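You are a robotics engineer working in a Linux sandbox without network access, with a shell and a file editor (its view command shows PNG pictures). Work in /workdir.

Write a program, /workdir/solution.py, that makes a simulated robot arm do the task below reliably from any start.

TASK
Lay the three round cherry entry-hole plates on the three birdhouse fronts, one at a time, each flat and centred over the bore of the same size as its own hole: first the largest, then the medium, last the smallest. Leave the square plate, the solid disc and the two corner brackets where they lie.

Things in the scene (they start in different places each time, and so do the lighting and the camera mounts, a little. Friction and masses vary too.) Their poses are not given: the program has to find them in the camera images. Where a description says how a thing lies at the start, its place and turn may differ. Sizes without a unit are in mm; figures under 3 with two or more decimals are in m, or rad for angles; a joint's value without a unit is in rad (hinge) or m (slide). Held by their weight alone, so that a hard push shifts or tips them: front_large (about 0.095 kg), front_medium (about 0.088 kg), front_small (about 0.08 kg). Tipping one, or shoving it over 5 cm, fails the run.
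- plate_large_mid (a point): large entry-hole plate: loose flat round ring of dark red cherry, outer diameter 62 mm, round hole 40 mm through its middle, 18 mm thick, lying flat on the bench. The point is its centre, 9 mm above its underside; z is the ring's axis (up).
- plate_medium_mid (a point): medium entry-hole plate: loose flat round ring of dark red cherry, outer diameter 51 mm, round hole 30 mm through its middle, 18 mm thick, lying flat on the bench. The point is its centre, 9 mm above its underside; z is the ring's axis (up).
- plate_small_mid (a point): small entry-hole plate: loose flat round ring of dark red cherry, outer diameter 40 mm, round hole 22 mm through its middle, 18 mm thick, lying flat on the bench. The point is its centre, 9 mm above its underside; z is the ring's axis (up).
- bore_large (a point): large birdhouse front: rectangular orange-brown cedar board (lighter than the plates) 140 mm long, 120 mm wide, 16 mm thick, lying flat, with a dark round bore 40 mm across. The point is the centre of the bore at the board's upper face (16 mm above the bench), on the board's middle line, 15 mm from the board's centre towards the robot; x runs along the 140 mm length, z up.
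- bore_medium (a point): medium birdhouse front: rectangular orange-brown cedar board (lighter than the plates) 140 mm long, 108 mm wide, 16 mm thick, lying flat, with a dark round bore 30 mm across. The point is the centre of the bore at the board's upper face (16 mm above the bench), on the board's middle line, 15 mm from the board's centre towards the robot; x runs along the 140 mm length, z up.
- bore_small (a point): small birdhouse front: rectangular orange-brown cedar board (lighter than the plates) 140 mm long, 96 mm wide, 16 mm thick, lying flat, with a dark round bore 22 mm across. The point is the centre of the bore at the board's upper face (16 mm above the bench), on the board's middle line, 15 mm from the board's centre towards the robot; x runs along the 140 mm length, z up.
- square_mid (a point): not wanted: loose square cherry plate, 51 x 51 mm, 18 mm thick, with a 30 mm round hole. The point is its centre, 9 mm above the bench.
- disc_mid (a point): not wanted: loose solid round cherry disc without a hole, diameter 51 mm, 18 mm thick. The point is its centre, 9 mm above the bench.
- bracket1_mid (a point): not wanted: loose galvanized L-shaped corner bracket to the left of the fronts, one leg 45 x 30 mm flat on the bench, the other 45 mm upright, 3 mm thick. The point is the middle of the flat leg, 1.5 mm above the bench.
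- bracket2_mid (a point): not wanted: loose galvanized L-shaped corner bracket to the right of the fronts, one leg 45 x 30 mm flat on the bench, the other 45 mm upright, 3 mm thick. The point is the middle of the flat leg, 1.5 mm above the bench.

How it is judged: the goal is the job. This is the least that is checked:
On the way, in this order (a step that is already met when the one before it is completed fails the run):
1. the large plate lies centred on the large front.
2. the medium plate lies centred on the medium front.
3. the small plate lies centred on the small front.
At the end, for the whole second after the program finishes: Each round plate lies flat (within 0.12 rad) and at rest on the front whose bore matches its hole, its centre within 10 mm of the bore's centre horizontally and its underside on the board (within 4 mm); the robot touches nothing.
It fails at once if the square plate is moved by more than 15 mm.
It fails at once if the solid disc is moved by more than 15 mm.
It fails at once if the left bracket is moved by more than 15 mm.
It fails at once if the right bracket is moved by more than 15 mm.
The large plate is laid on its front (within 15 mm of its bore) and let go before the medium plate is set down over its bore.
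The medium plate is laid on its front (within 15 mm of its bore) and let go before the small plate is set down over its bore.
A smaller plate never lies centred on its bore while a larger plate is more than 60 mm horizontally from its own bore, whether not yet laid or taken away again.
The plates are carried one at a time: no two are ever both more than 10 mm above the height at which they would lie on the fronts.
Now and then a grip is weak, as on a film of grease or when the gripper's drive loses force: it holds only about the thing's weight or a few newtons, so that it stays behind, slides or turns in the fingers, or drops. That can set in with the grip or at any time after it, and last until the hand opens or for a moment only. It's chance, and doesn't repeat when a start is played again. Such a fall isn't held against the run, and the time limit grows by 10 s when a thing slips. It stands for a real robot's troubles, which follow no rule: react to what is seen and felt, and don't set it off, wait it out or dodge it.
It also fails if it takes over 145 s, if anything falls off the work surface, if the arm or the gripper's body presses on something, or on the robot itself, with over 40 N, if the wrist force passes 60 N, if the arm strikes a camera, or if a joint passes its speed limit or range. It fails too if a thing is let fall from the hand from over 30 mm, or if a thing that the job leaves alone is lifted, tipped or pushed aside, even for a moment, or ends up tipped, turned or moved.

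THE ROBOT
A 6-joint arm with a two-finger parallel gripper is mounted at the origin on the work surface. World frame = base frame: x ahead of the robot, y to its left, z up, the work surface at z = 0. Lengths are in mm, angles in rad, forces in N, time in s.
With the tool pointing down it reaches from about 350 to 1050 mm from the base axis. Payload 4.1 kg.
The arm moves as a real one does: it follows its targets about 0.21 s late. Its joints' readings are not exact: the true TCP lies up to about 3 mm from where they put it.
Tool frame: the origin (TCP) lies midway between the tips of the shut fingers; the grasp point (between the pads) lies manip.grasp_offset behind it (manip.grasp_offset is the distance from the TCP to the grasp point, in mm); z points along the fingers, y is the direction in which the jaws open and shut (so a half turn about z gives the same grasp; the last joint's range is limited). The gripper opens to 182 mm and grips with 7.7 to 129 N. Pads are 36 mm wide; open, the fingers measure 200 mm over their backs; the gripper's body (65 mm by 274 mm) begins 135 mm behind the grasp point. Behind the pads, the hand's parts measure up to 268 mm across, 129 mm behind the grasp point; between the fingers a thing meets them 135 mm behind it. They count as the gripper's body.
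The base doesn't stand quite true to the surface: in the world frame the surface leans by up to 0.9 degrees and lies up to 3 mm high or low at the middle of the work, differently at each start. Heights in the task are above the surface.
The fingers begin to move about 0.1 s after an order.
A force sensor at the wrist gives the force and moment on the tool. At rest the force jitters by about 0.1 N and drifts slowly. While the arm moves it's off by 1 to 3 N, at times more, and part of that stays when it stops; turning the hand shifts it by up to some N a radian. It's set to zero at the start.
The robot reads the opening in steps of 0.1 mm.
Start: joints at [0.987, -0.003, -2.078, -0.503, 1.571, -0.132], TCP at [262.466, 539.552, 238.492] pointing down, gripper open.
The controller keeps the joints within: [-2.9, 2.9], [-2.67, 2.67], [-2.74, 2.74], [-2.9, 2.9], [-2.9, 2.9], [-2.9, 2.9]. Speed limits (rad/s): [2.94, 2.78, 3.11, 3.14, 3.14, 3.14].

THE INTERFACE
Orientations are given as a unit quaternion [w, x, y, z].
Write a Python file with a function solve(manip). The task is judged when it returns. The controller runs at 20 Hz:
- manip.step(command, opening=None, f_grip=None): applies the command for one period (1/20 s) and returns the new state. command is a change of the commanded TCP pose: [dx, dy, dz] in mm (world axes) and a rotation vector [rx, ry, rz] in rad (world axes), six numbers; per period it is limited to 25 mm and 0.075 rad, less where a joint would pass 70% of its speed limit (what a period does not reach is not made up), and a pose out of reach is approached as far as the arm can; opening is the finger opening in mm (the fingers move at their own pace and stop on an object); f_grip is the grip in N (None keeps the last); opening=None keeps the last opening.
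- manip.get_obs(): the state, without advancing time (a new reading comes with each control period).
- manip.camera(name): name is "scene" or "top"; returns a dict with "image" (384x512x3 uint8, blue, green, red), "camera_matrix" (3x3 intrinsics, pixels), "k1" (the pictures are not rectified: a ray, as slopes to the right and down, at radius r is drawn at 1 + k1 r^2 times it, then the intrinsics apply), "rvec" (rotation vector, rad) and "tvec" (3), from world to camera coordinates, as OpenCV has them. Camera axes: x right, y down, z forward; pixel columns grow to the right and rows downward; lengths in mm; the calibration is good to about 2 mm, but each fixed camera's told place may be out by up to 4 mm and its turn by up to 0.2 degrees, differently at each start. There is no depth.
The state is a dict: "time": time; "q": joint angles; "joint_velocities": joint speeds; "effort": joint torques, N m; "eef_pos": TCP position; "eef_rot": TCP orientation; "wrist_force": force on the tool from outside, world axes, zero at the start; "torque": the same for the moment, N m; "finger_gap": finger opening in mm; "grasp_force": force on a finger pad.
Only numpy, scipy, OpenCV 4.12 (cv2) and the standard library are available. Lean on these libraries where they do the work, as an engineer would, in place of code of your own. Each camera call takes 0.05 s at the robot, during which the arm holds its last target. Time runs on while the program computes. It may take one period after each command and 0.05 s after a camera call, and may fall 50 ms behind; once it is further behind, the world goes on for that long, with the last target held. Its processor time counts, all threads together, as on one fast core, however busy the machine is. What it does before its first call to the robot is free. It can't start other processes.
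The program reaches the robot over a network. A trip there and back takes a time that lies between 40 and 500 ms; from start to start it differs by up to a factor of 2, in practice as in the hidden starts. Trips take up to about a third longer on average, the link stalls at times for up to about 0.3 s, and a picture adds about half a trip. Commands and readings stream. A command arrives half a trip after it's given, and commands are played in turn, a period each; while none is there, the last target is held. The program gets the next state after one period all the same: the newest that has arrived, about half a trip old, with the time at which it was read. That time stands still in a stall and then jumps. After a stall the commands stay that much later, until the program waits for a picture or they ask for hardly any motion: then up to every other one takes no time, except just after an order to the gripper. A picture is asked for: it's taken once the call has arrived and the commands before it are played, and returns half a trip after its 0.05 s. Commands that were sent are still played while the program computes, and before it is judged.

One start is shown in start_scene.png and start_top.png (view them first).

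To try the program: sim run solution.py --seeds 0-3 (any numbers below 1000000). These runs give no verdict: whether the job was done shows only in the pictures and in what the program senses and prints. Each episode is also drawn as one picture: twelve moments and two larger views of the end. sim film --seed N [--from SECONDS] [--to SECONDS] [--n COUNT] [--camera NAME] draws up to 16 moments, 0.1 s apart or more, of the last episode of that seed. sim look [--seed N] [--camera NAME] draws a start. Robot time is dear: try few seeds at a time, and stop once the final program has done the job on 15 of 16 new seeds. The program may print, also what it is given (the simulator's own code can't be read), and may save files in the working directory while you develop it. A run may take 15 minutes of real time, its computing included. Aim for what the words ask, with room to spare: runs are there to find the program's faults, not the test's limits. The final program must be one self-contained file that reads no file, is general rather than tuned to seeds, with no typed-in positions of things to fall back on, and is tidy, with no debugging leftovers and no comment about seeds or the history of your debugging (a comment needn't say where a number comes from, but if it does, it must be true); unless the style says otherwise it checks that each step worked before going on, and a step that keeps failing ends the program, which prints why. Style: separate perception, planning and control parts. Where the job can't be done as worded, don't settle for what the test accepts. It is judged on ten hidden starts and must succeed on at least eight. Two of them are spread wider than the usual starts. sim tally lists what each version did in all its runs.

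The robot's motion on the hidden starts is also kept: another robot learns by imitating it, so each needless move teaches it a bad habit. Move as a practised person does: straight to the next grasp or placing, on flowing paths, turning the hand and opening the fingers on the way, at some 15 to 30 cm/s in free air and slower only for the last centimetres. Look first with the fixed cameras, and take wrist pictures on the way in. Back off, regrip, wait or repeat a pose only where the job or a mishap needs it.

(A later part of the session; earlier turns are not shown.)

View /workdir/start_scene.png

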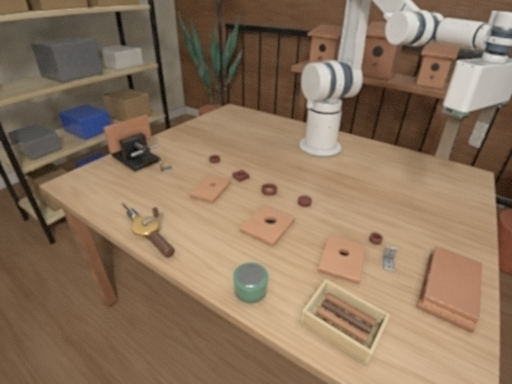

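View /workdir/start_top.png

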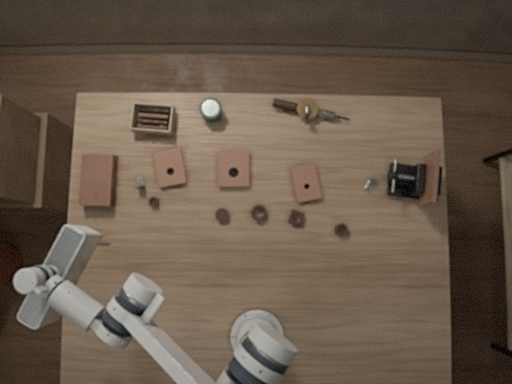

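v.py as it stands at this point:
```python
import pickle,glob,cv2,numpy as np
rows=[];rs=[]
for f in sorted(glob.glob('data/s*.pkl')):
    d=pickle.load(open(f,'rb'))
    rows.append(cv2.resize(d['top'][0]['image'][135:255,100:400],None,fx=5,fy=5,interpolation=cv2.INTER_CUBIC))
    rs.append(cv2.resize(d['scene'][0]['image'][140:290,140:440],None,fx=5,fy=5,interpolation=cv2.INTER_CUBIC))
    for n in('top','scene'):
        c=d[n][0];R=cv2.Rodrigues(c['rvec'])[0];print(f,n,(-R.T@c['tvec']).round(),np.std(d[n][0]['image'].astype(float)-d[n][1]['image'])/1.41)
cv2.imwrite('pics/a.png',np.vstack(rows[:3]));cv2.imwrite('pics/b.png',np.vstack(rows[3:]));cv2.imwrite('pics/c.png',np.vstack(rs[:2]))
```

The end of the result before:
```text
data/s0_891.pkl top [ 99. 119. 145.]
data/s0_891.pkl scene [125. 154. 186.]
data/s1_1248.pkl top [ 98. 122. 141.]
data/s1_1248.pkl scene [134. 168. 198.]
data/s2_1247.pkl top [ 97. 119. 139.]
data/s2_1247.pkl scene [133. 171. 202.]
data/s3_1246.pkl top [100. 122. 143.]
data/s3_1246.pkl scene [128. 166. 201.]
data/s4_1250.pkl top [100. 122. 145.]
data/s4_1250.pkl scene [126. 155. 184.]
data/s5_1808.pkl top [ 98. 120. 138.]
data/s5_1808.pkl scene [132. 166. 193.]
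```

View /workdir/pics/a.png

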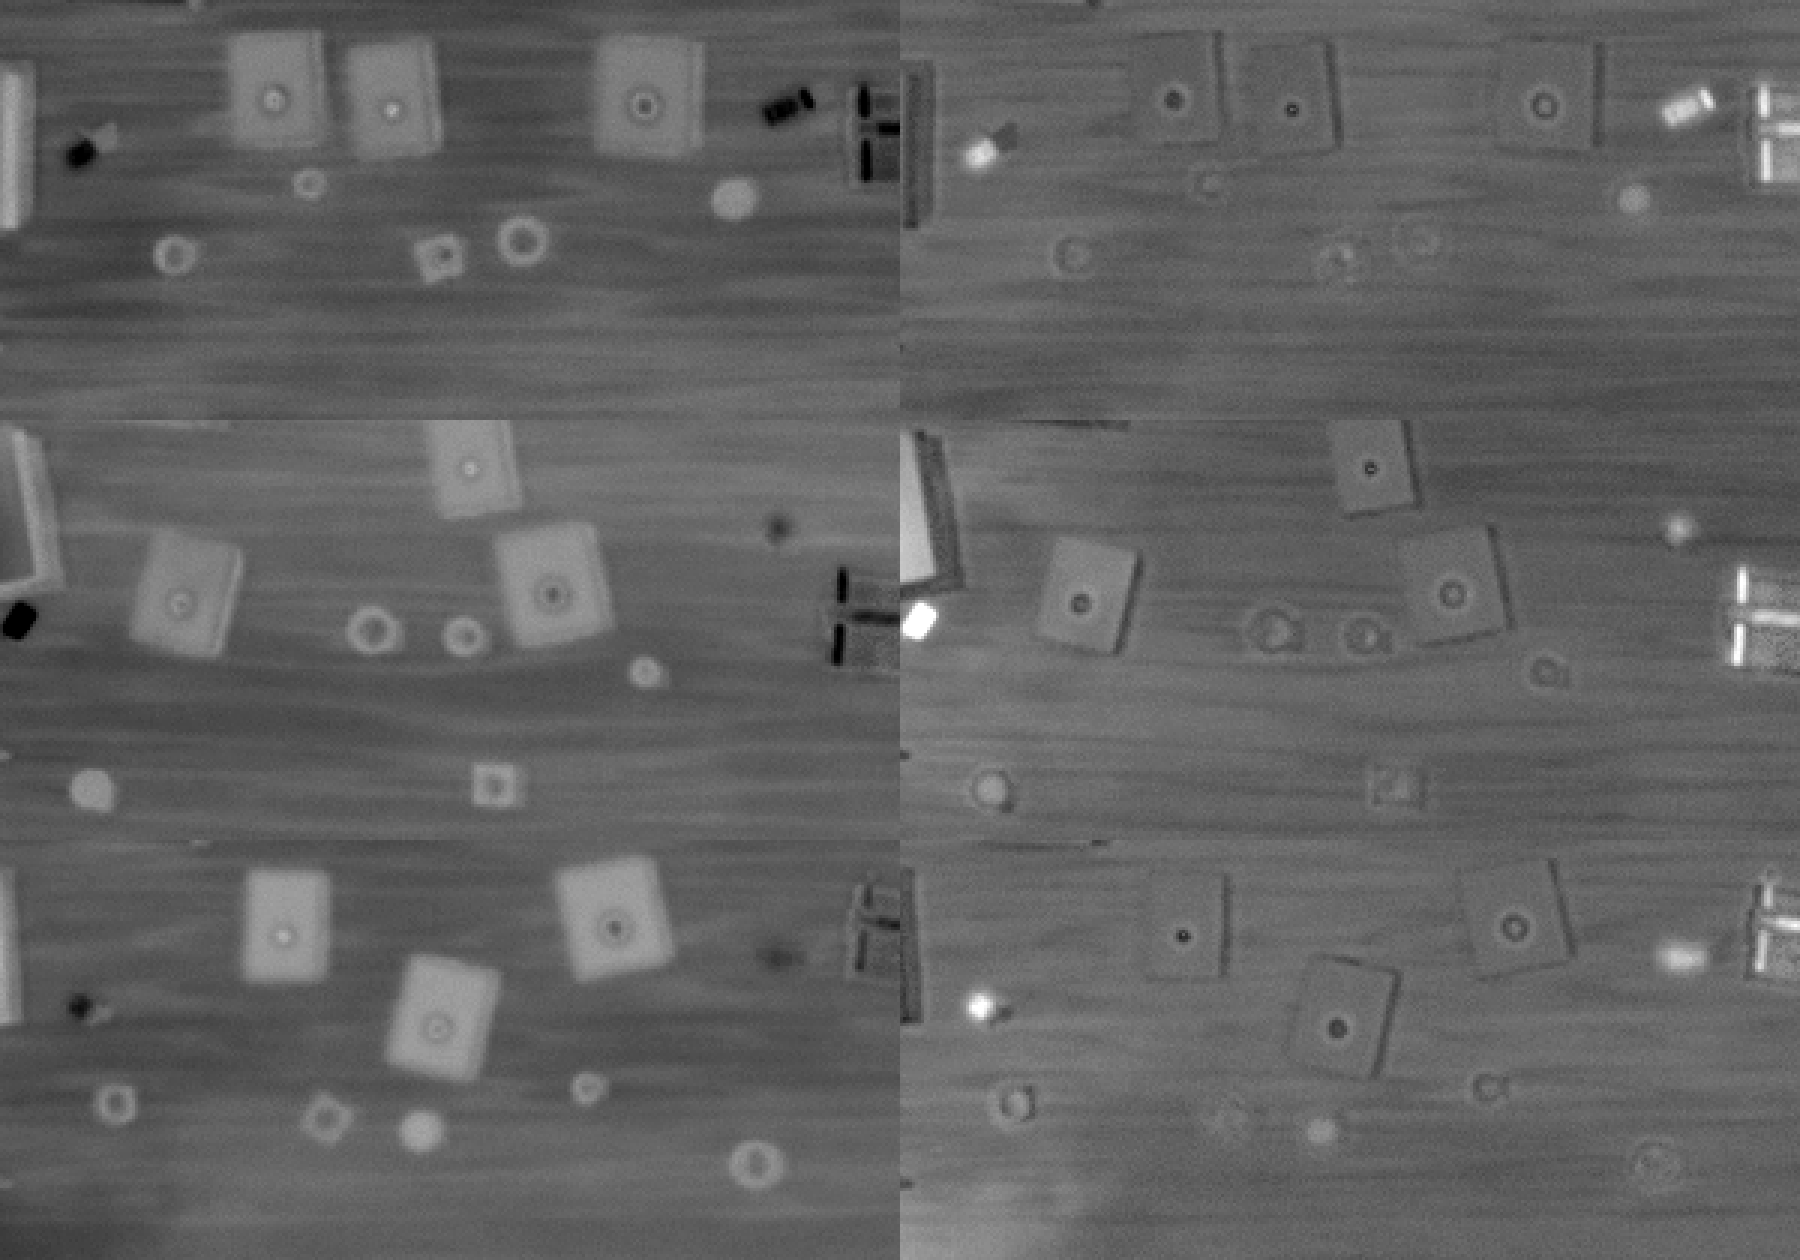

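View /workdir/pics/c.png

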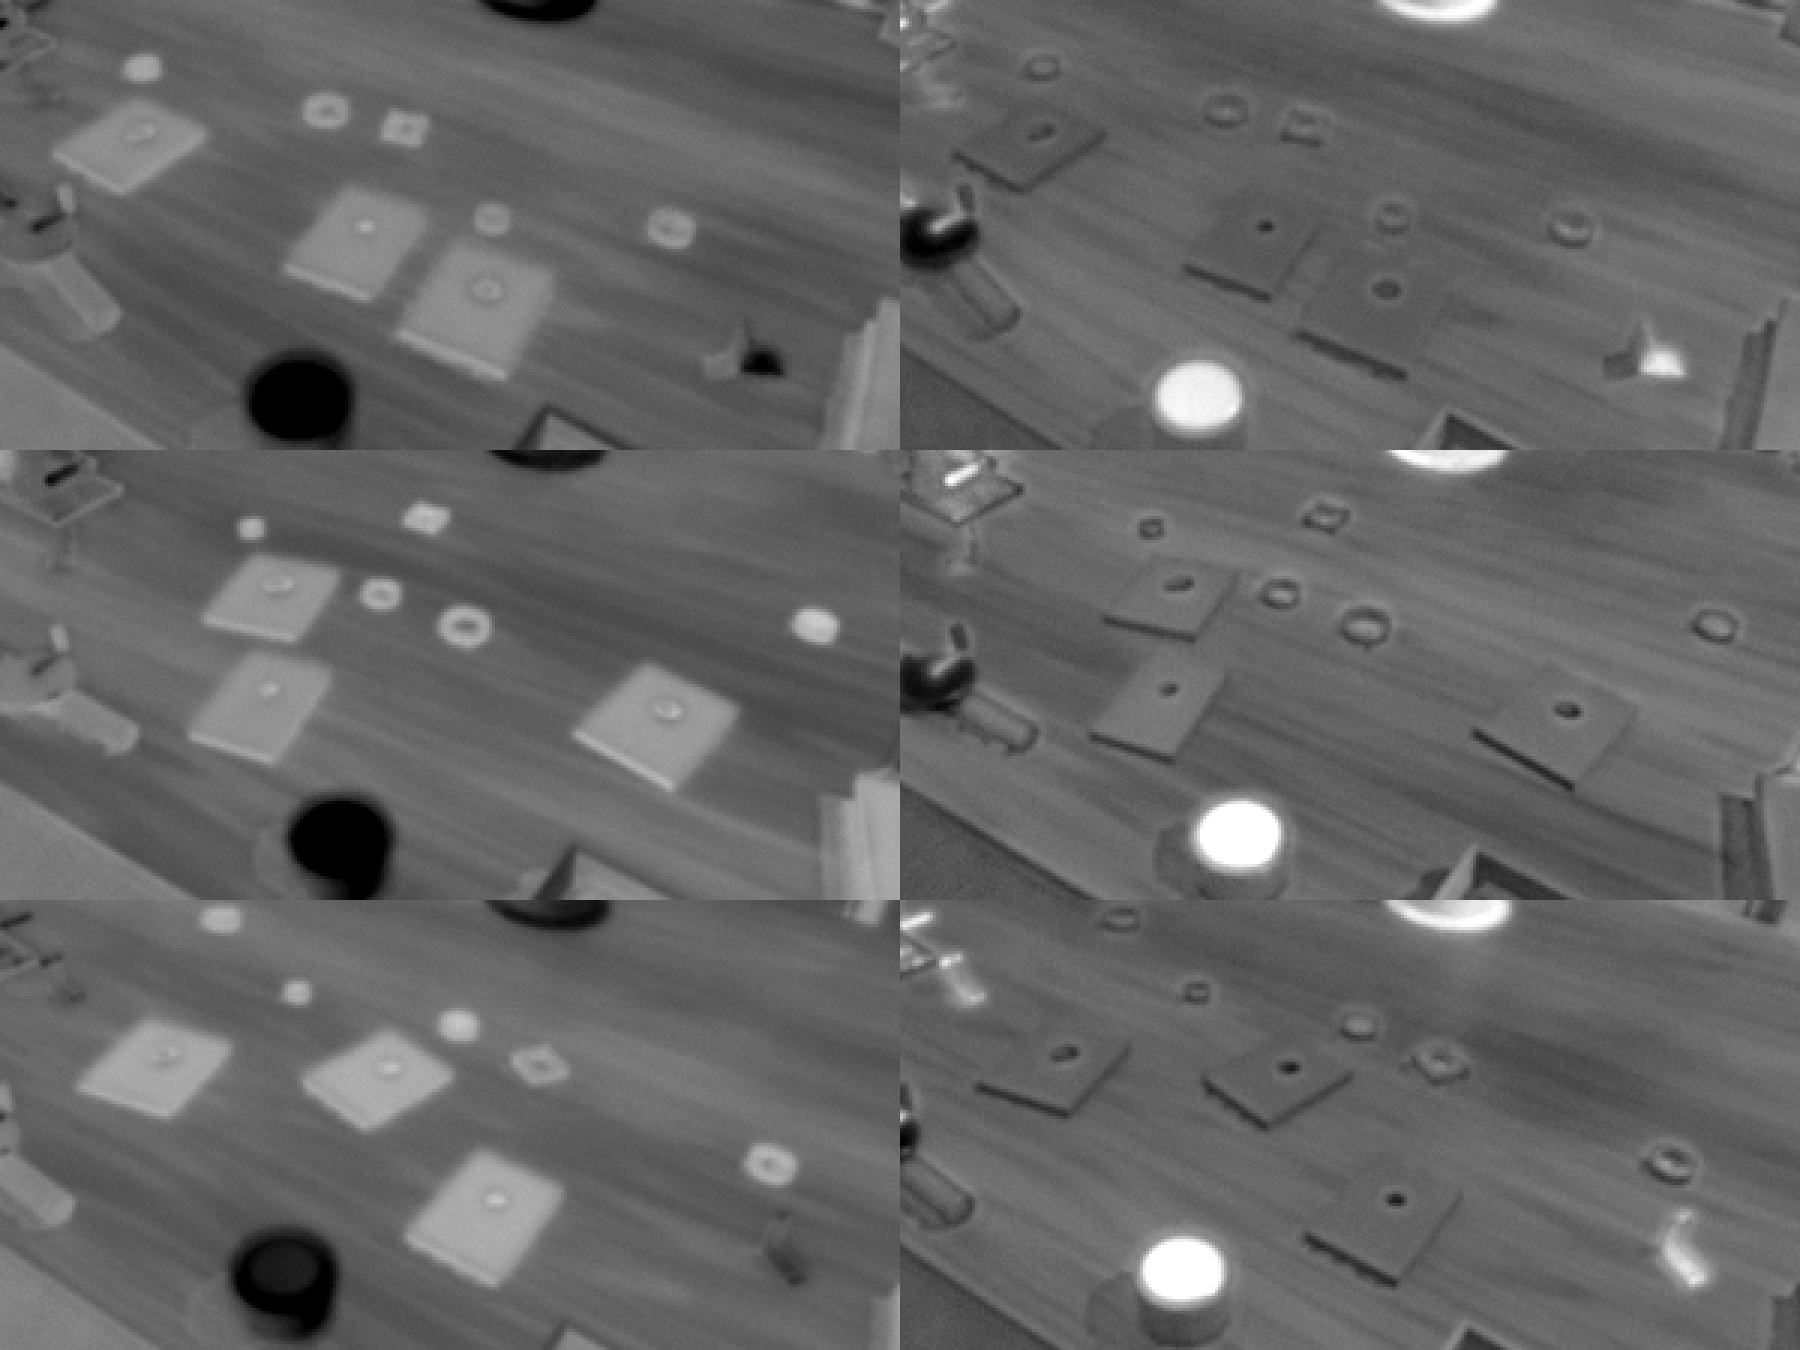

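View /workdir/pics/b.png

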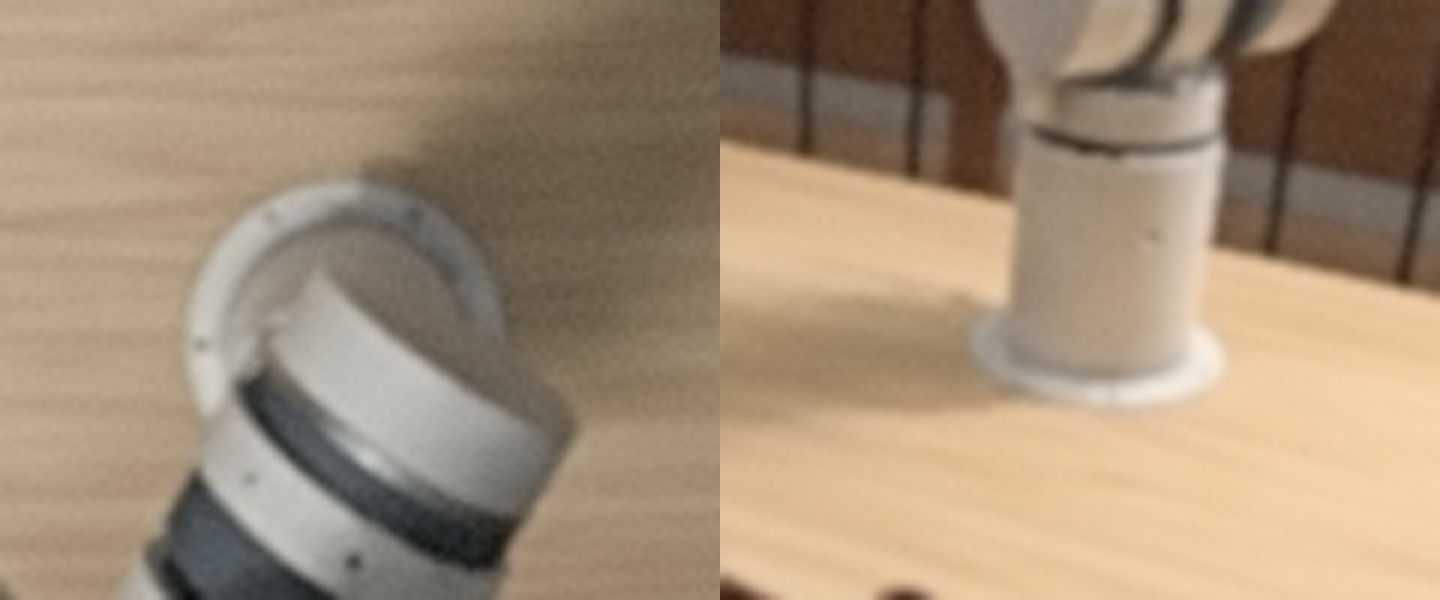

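```bash
cd /workdir; cat > probe.py <<'E'
import numpy as np, pickle
from scipy.spatial.transform import Rotation as Ro
def solve(manip):
    o=manip.get_obs(); p=o['eef_pos'].copy(); log=[]
    def st(d,**k):
        nonlocal p
        o=manip.step(list(d)+[0]*(6-len(d)),**k); p=p+np.array(d[:3]); log.append((p.copy(),o)); return o
    def go(t,n,**k):
        p0=p.copy()
        for i in range(1,n+1):
            s=i/n; s=s**3*(10-15*s+6*s*s); st(p0+(np.array(t)-p0)*s-p,**k)
    go([200,400,25],36,opening=80)
    for i in range(20): st([0,0,0])
    for i in range(90):
        o=st([0,0,-0.4])
        if o['wrist_force'][2]-log[55][1]['wrist_force'][2]>6: break
    for i in range(14): st([0,0,0])
    go([200,400,60],12)
    for i in range(26): st([0,0,0],opening=0,f_grip=20)
    for i in range(20): st([0,0,0],opening=60)
    for i,(c,o) in enumerate(log):
        if i%2==0 or 100<i<135: print(i,'%.2f'%o['time'],c.round(1),o['eef_pos'].round(1),o['wrist_force'].round(1),round(o['finger_gap'],1),round(o['grasp_force'],1))
    pickle.dump(log,open('/workdir/probe.pkl','wb'))
E
sim run probe.py --seeds 1 >/dev/null; python3 -c "
import pickle
log=pickle.load(open('probe.pkl','rb'))
for i,(c,o) in enumerate(log):
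    if i%3==0 or i>105: print(i,'%.2f'%o['time'],c.round(1),o['eef_pos'].round(1),o['wrist_force'].round(1),round(o['finger_gap'],1),round(o['grasp_force'],1))
"; ls pics
```

```text
a.png
b.png
c.png
film_7_1.png
look_1.png
Traceback (most recent call last):
  File "<string>", line 3, in <module>
    log=pickle.load(open('probe.pkl','rb'))
                    ~~~~^^^^^^^^^^^^^^^^^^
FileNotFoundError: [Errno 2] No such file or directory: 'probe.pkl'
```

```bash
cd /workdir; sim tally
```

View /workdir/pics/film_7_1.png

```text
version 1, grab.py: 1 runs, on seeds 0; peak wrist force 0 N, highest fall 0 mm, largest shift of a thing to be left alone 0 mm
version 2, grab.py: 5 runs, on seeds 1-5; peak wrist force 0 N, highest fall 0 mm, largest shift of a thing to be left alone 0 mm
version 3, probe.py: 1 runs, on seeds 1; peak wrist force 60 N, highest fall 0 mm, largest shift of a thing to be left alone 0 mm
The program as it stands hasn't run.
```

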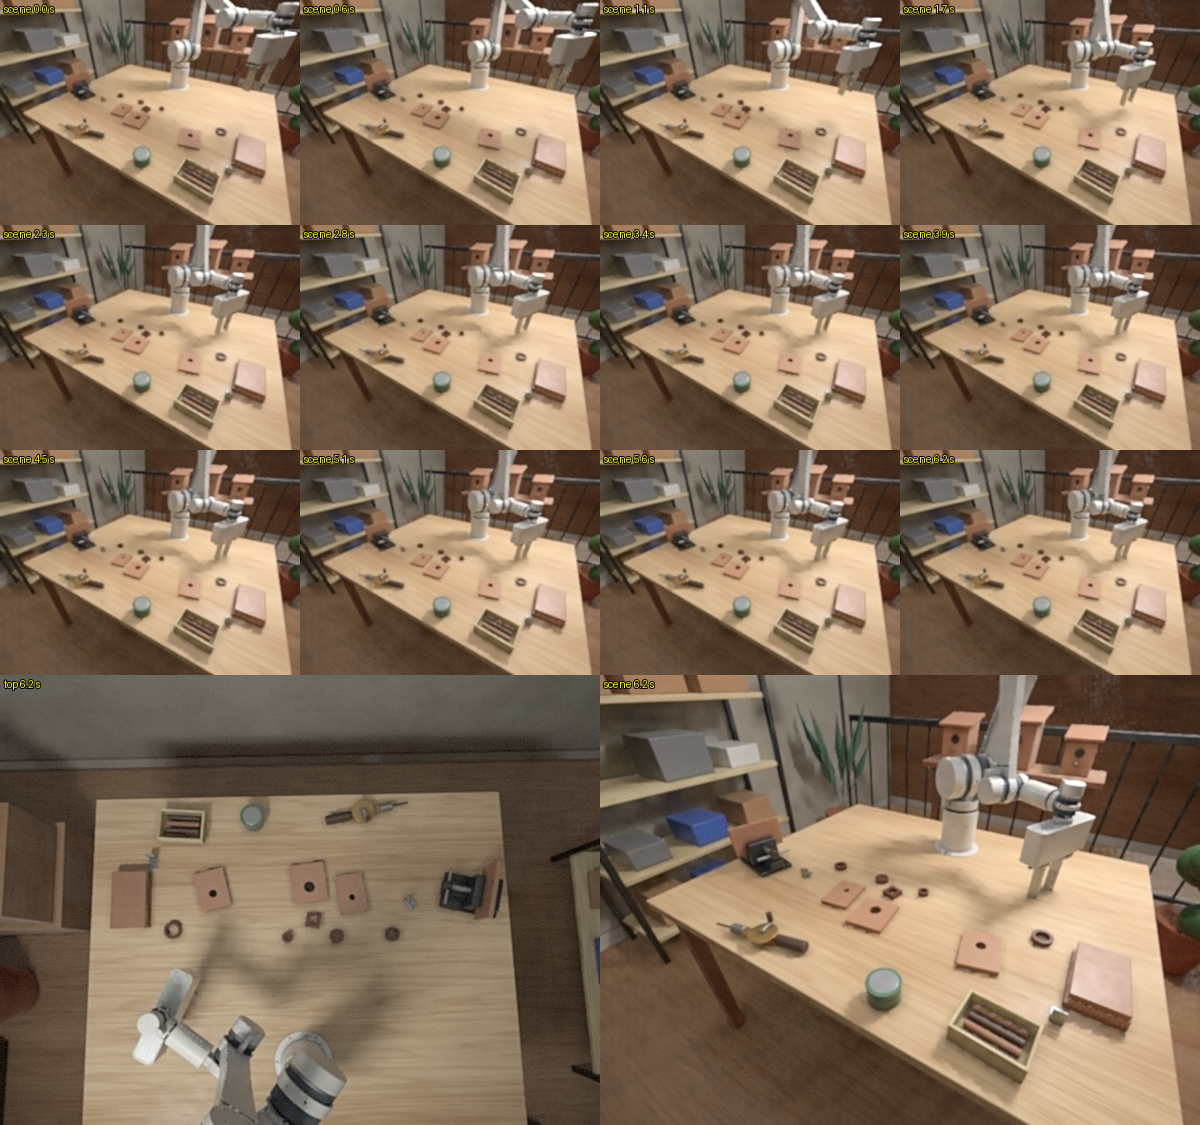

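```bash
cd /workdir; cat > per.py <<'E'
from dataclasses import dataclass, field
import cv2
import numpy as np
from scipy import ndimage
from scipy.optimize import least_squares, linear_sum_assignment
from scipy.spatial.transform import Rotation
cv2.setNumThreads(1)

PLATE_THICKNESS = 18.0
BOARD_THICKNESS = 16.0
@dataclass(frozen=True)
class Shape:
    outer: float
    hole: float
    square: bool = False
SHAPES = {"large": Shape(31.0, 20.0), "medium": Shape(25.5, 15.0), "small": Shape(20.0, 11.0),
          "square": Shape(25.5, 15.0, True), "disc": Shape(25.5, 0.0)}
MAP_ORIGIN = np.array([150.0, -720.0]); MAP_CELL = 3.0; MAP_SIZE = (270, 480)
BLUR=1.0

class View:
    def __init__(self, shot):
        self.image = shot["image"]
        self.matrix = np.asarray(shot["camera_matrix"], float)
        self.distortion = np.array([shot["k1"], 0.0, 0.0, 0.0])
        self.rvec = np.asarray(shot["rvec"], float); self.tvec = np.asarray(shot["tvec"], float)
        self.rotation = cv2.Rodrigues(self.rvec)[0]
        self.origin = -self.rotation.T @ self.tvec
    def project(self, points):
        points = np.asarray(points, float).reshape(-1, 3)
        return cv2.projectPoints(points, self.rvec, self.tvec, self.matrix, self.distortion)[0][:, 0]
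    def rays(self, pixels):
        slopes = cv2.undistortPoints(np.asarray(pixels, float).reshape(-1, 1, 2), self.matrix, self.distortion)[:, 0]
        return np.c_[slopes, np.ones(len(slopes))] @ self.rotation
    def plan_view(self, z):
        to_world = np.array([[0, MAP_CELL, MAP_ORIGIN[0]], [MAP_CELL, 0, MAP_ORIGIN[1]], [0, 0, z]])
        to_camera = self.rotation @ to_world + np.outer(self.tvec, [0, 0, 1])
        maps = cv2.initUndistortRectifyMap(self.matrix, self.distortion, np.linalg.inv(to_camera), np.eye(3), MAP_SIZE[::-1], cv2.CV_32FC1)
        return cv2.remap(self.image, *maps, cv2.INTER_LINEAR, borderMode=cv2.BORDER_REPLICATE)
E
cat > t1.py <<'E'
from per import *
import pickle,glob
rows=[]
for f in sorted(glob.glob('data/s*.pkl'))[::2]:
    d=pickle.load(open(f,'rb'))
    r=[]
    for n in('top','scene'):
        v=View(d[n][0]); p=v.plan_view(12); r.append(cv2.resize(p[::-1,::-1],None,fx=2,fy=2))
    rows.append(np.hstack(r))
cv2.imwrite('pics/a.png',np.vstack(rows))
E
python3 t1.py
```

View /workdir/pics/a.png

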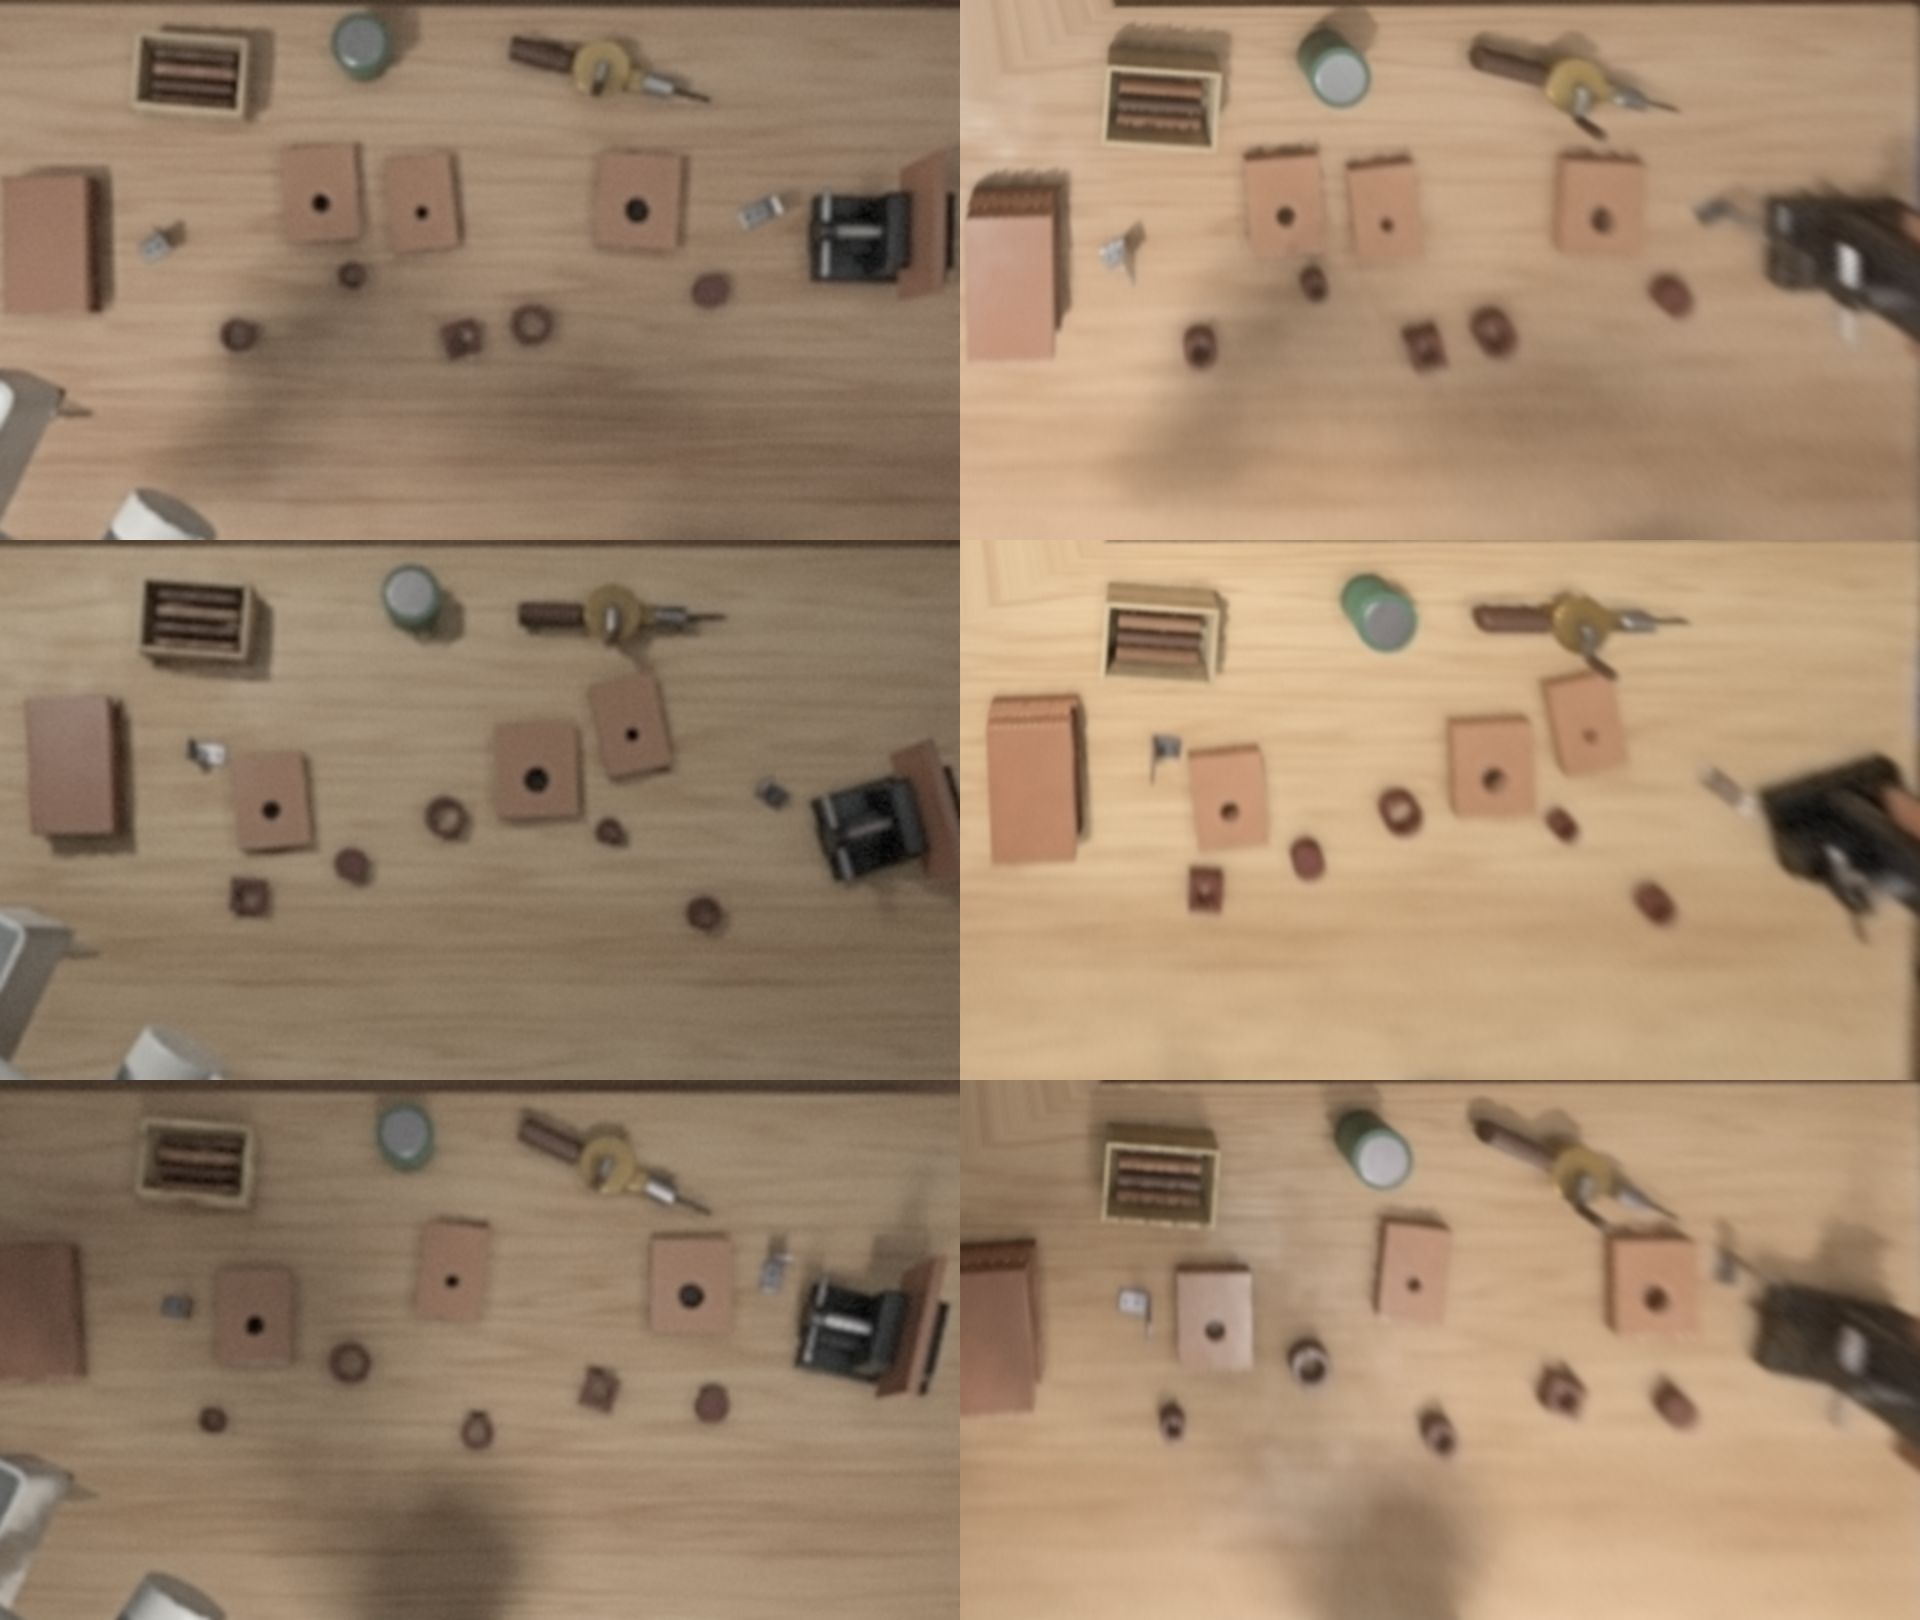

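```bash
cd /workdir; cat >> per.py <<'E'

LUMA_WEIGHT=0.25
def soft(d, pixel):
    return np.clip(0.5 - d / pixel, 0.0, 1.0)

class Patch:
    """pixels round a place"""
    def __init__(self, view, centre, radius):
        self.view=view
        corners = np.asarray(centre) + (radius + 6) * np.array([[i, j, k] for i in (-1, 1) for j in (-1, 1) for k in (-0.4, 0.4)])
        box = view.project(corners)
        size = np.array(view.image.shape[1::-1])
        lo = np.clip(np.floor(box.min(0)).astype(int), 0, size-4); hi = np.clip(np.ceil(box.max(0)).astype(int)+1, lo+4, size)
        u, v = np.meshgrid(np.arange(lo[0], hi[0]), np.arange(lo[1], hi[1]))
        self.shape = u.shape
        rays = view.rays(np.c_[u.ravel(), v.ravel()])
        self.slope = (rays[:,0]+1j*rays[:,1]) / rays[:, 2]
        self.eye = complex(*view.origin[:2])
        c = complex(*centre[:2])
        near = self.on_plane(centre[2]) - c
        g = near.reshape(self.shape)
        self.pixel = np.sqrt(np.abs(np.diff(g,axis=0)).mean()*np.abs(np.diff(g,axis=1)).mean())*1.3
        self.mask = segment_distance(self.on_plane(centre[2]+9)-c, self.on_plane(centre[2]-9)-c) < radius
        colours = view.image[lo[1]:hi[1], lo[0]:hi[0]].reshape(-1, 3).astype(float)
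        b,g,r = (colours / np.median(colours, 0)).T
        self.values = np.c_[r-g, b-g, LUMA_WEIGHT*g][self.mask]
        self.ramp = np.c_[np.ones(len(near)), near.real/radius, near.imag/radius][self.mask]
    def on_plane(self, z):
        return self.eye + self.slope * (z - self.view.origin[2])
    def blur(self, layers):
        stack = np.stack(layers, -1).reshape(*self.shape, -1)
        return cv2.GaussianBlur(stack, (5, 5), BLUR).reshape(-1, len(layers))[self.mask]
    def explain(self, layers):
        basis = np.c_[self.blur(layers), self.ramp]
        colours = np.linalg.solve(basis.T@basis + 1e-2*np.eye(basis.shape[1]), basis.T@self.values)
        return self.values - basis@colours, colours

def segment_distance(a, b):
    d = b - a
    t = np.clip(-(a * d.conj()).real / (np.abs(d)**2 + 1e-9), 0, 1)
    return np.abs(a + t * d)

def outline(shape, a, b, yaw):
    if not shape.square:
        return segment_distance(a, b) - shape.outer
    p = (a + np.linspace(0, 1, 5)[:, None]*(b-a)) * np.exp(-1j*yaw)
    return np.maximum(np.abs(p.real), np.abs(p.imag)).min(0) - shape.outer

def piece_layers(patch, shape, z, pose):
    c = complex(pose[0], pose[1]); shadow = complex(pose[2], pose[3]); yaw = pose[4] if shape.square else 0
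    top = patch.on_plane(z + PLATE_THICKNESS) - c; low = patch.on_plane(z) - c
    px = patch.pixel
    body = soft(outline(shape, top, low, yaw), px)
    face = soft(outline(shape, top, top, yaw), px)
    shade = soft(outline(shape, low, low - shadow, yaw), 2*px)
    wall = body - face
    if shape.hole:
        mouth = soft(np.abs(top) - shape.hole, px)
        floor = soft(np.maximum(np.abs(top), np.abs(low)) - shape.hole, px)
        lit = soft(np.maximum(np.abs(low), np.abs(low-shadow)) - shape.hole, 2*px)
        face = face - mouth; wall = wall + mouth - floor; body = body - floor; shade = shade - lit
    halo = np.exp(-np.maximum(outline(shape, low, low, yaw),0)/6)
    return [face, wall, shade*(1-body), halo*(1-body)]

def fit(patch, layers, start, prior):
    start=np.array(start,float)
    def f(p):
        return np.r_[patch.explain(layers(p))[0].ravel(), 0.01*(p-start)/prior]
    s = least_squares(f, start, method='lm', xtol=1e-3, ftol=1e-3, x_scale=prior, diff_step=None, max_nfev=60)
    r,col = patch.explain(layers(s.x))
    return s.x, (r**2).sum(), col, r, s.nfev

def bore_layers(patch, z, p, depth=16):
    c = complex(p[0], p[1])
    top = np.abs(patch.on_plane(z) - c); low = np.abs(patch.on_plane(z-depth) - c)
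    mouth = soft(top - p[2], patch.pixel); floor = soft(np.maximum(top, low) - p[2], patch.pixel)
    return [floor, mouth - floor]

def cell_to_world(rc):
    return MAP_ORIGIN + MAP_CELL*np.asarray(rc,float)

def ring_kernel(inner, outer):
    n = int(outer / MAP_CELL) + 1
    r = MAP_CELL*np.hypot(*np.mgrid[-n:n+1, -n:n+1])
    k = (soft(r-outer, MAP_CELL) - (soft(r-inner, MAP_CELL) if inner else 0)).astype(np.float32)
    return k / k.sum()

def peaks(score, threshold, spacing, count):
    top = (score >= cv2.dilate(score, np.ones((spacing,)*2, np.uint8))) & (score > threshold)
    cells = np.argwhere(top)
    order = np.argsort(-score[top])[:count]
    return [(cell_to_world(cells[i]), score[tuple(cells[i])]) for i in order]

def around(img, radius, op):
    out=[]
    for a in np.arange(12)*np.pi/6:
        M=np.float32([[1,0,radius/MAP_CELL*np.cos(a)],[0,1,radius/MAP_CELL*np.sin(a)]])
        out.append(cv2.warpAffine(img,M,img.shape[::-1],borderMode=cv2.BORDER_REPLICATE))
    return np.sort(out,0)[op]

def candidates(view):
    plan = np.log(cv2.GaussianBlur(view.plan_view(14).astype(np.float32),(0,0),0.8)+4)
    luma = np.ascontiguousarray(plan[...,1]); red = plan[...,2]-plan[...,1]
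    red = red-np.median(red)
    bore = around(luma,32,1) - cv2.filter2D(luma,-1,ring_kernel(0,9))
    bore[around(red,32,1)<0.05]=0
    sc=[]; 
    bl=around(luma,46,3); 
    for n in ('large','medium','small'):
        s=SHAPES[n]; k=ring_kernel(s.hole,s.outer)
        d=bl-cv2.filter2D(luma,-1,k); r=cv2.filter2D(red,-1,k)
        sc.append(np.minimum(d, 3*r))
    return peaks(bore,0.4,15,8), peaks(np.max(sc,0),0.15,15,14)
E
cat > t1.py <<'E'
from per import *
import pickle,glob,time
rows=[]
for f in sorted(glob.glob('data/s*.pkl')):
    d=pickle.load(open(f,'rb'))
    r=[]
    for n in('top','scene'):
        t=time.time();v=View(d[n][0]); b,c=candidates(v); print(time.time()-t)
        p=cv2.resize(v.plan_view(14)[::-1,::-1],None,fx=2,fy=2)
        for L,col in((b,(255,0,0)),(c,(0,255,0))):
            for xy,s in L:
                q=((np.array(MAP_SIZE)-1-(xy-MAP_ORIGIN)/3)*2)[::-1].astype(int)
                cv2.circle(p,tuple(map(int,q)),2,col,-1);cv2.putText(p,'%.2f'%s,tuple(map(int,q+(15,0 if L is b else 15))),0,.45,col)
        r.append(p[:460])
    rows.append(np.hstack(r))
cv2.imwrite('pics/a.png',np.vstack(rows[:3]));cv2.imwrite('pics/b.png',np.vstack(rows[3:]))
E
python3 t1.py
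```

View /workdir/pics/b.png

```text
1.0907607078552246
0.3567936420440674
0.5611534118652344
0.2981550693511963
0.2979283332824707
0.2971363067626953
0.3668646812438965
0.2978034019470215
0.35912084579467773
0.29689717292785645
0.34891748428344727
0.31238603591918945
```

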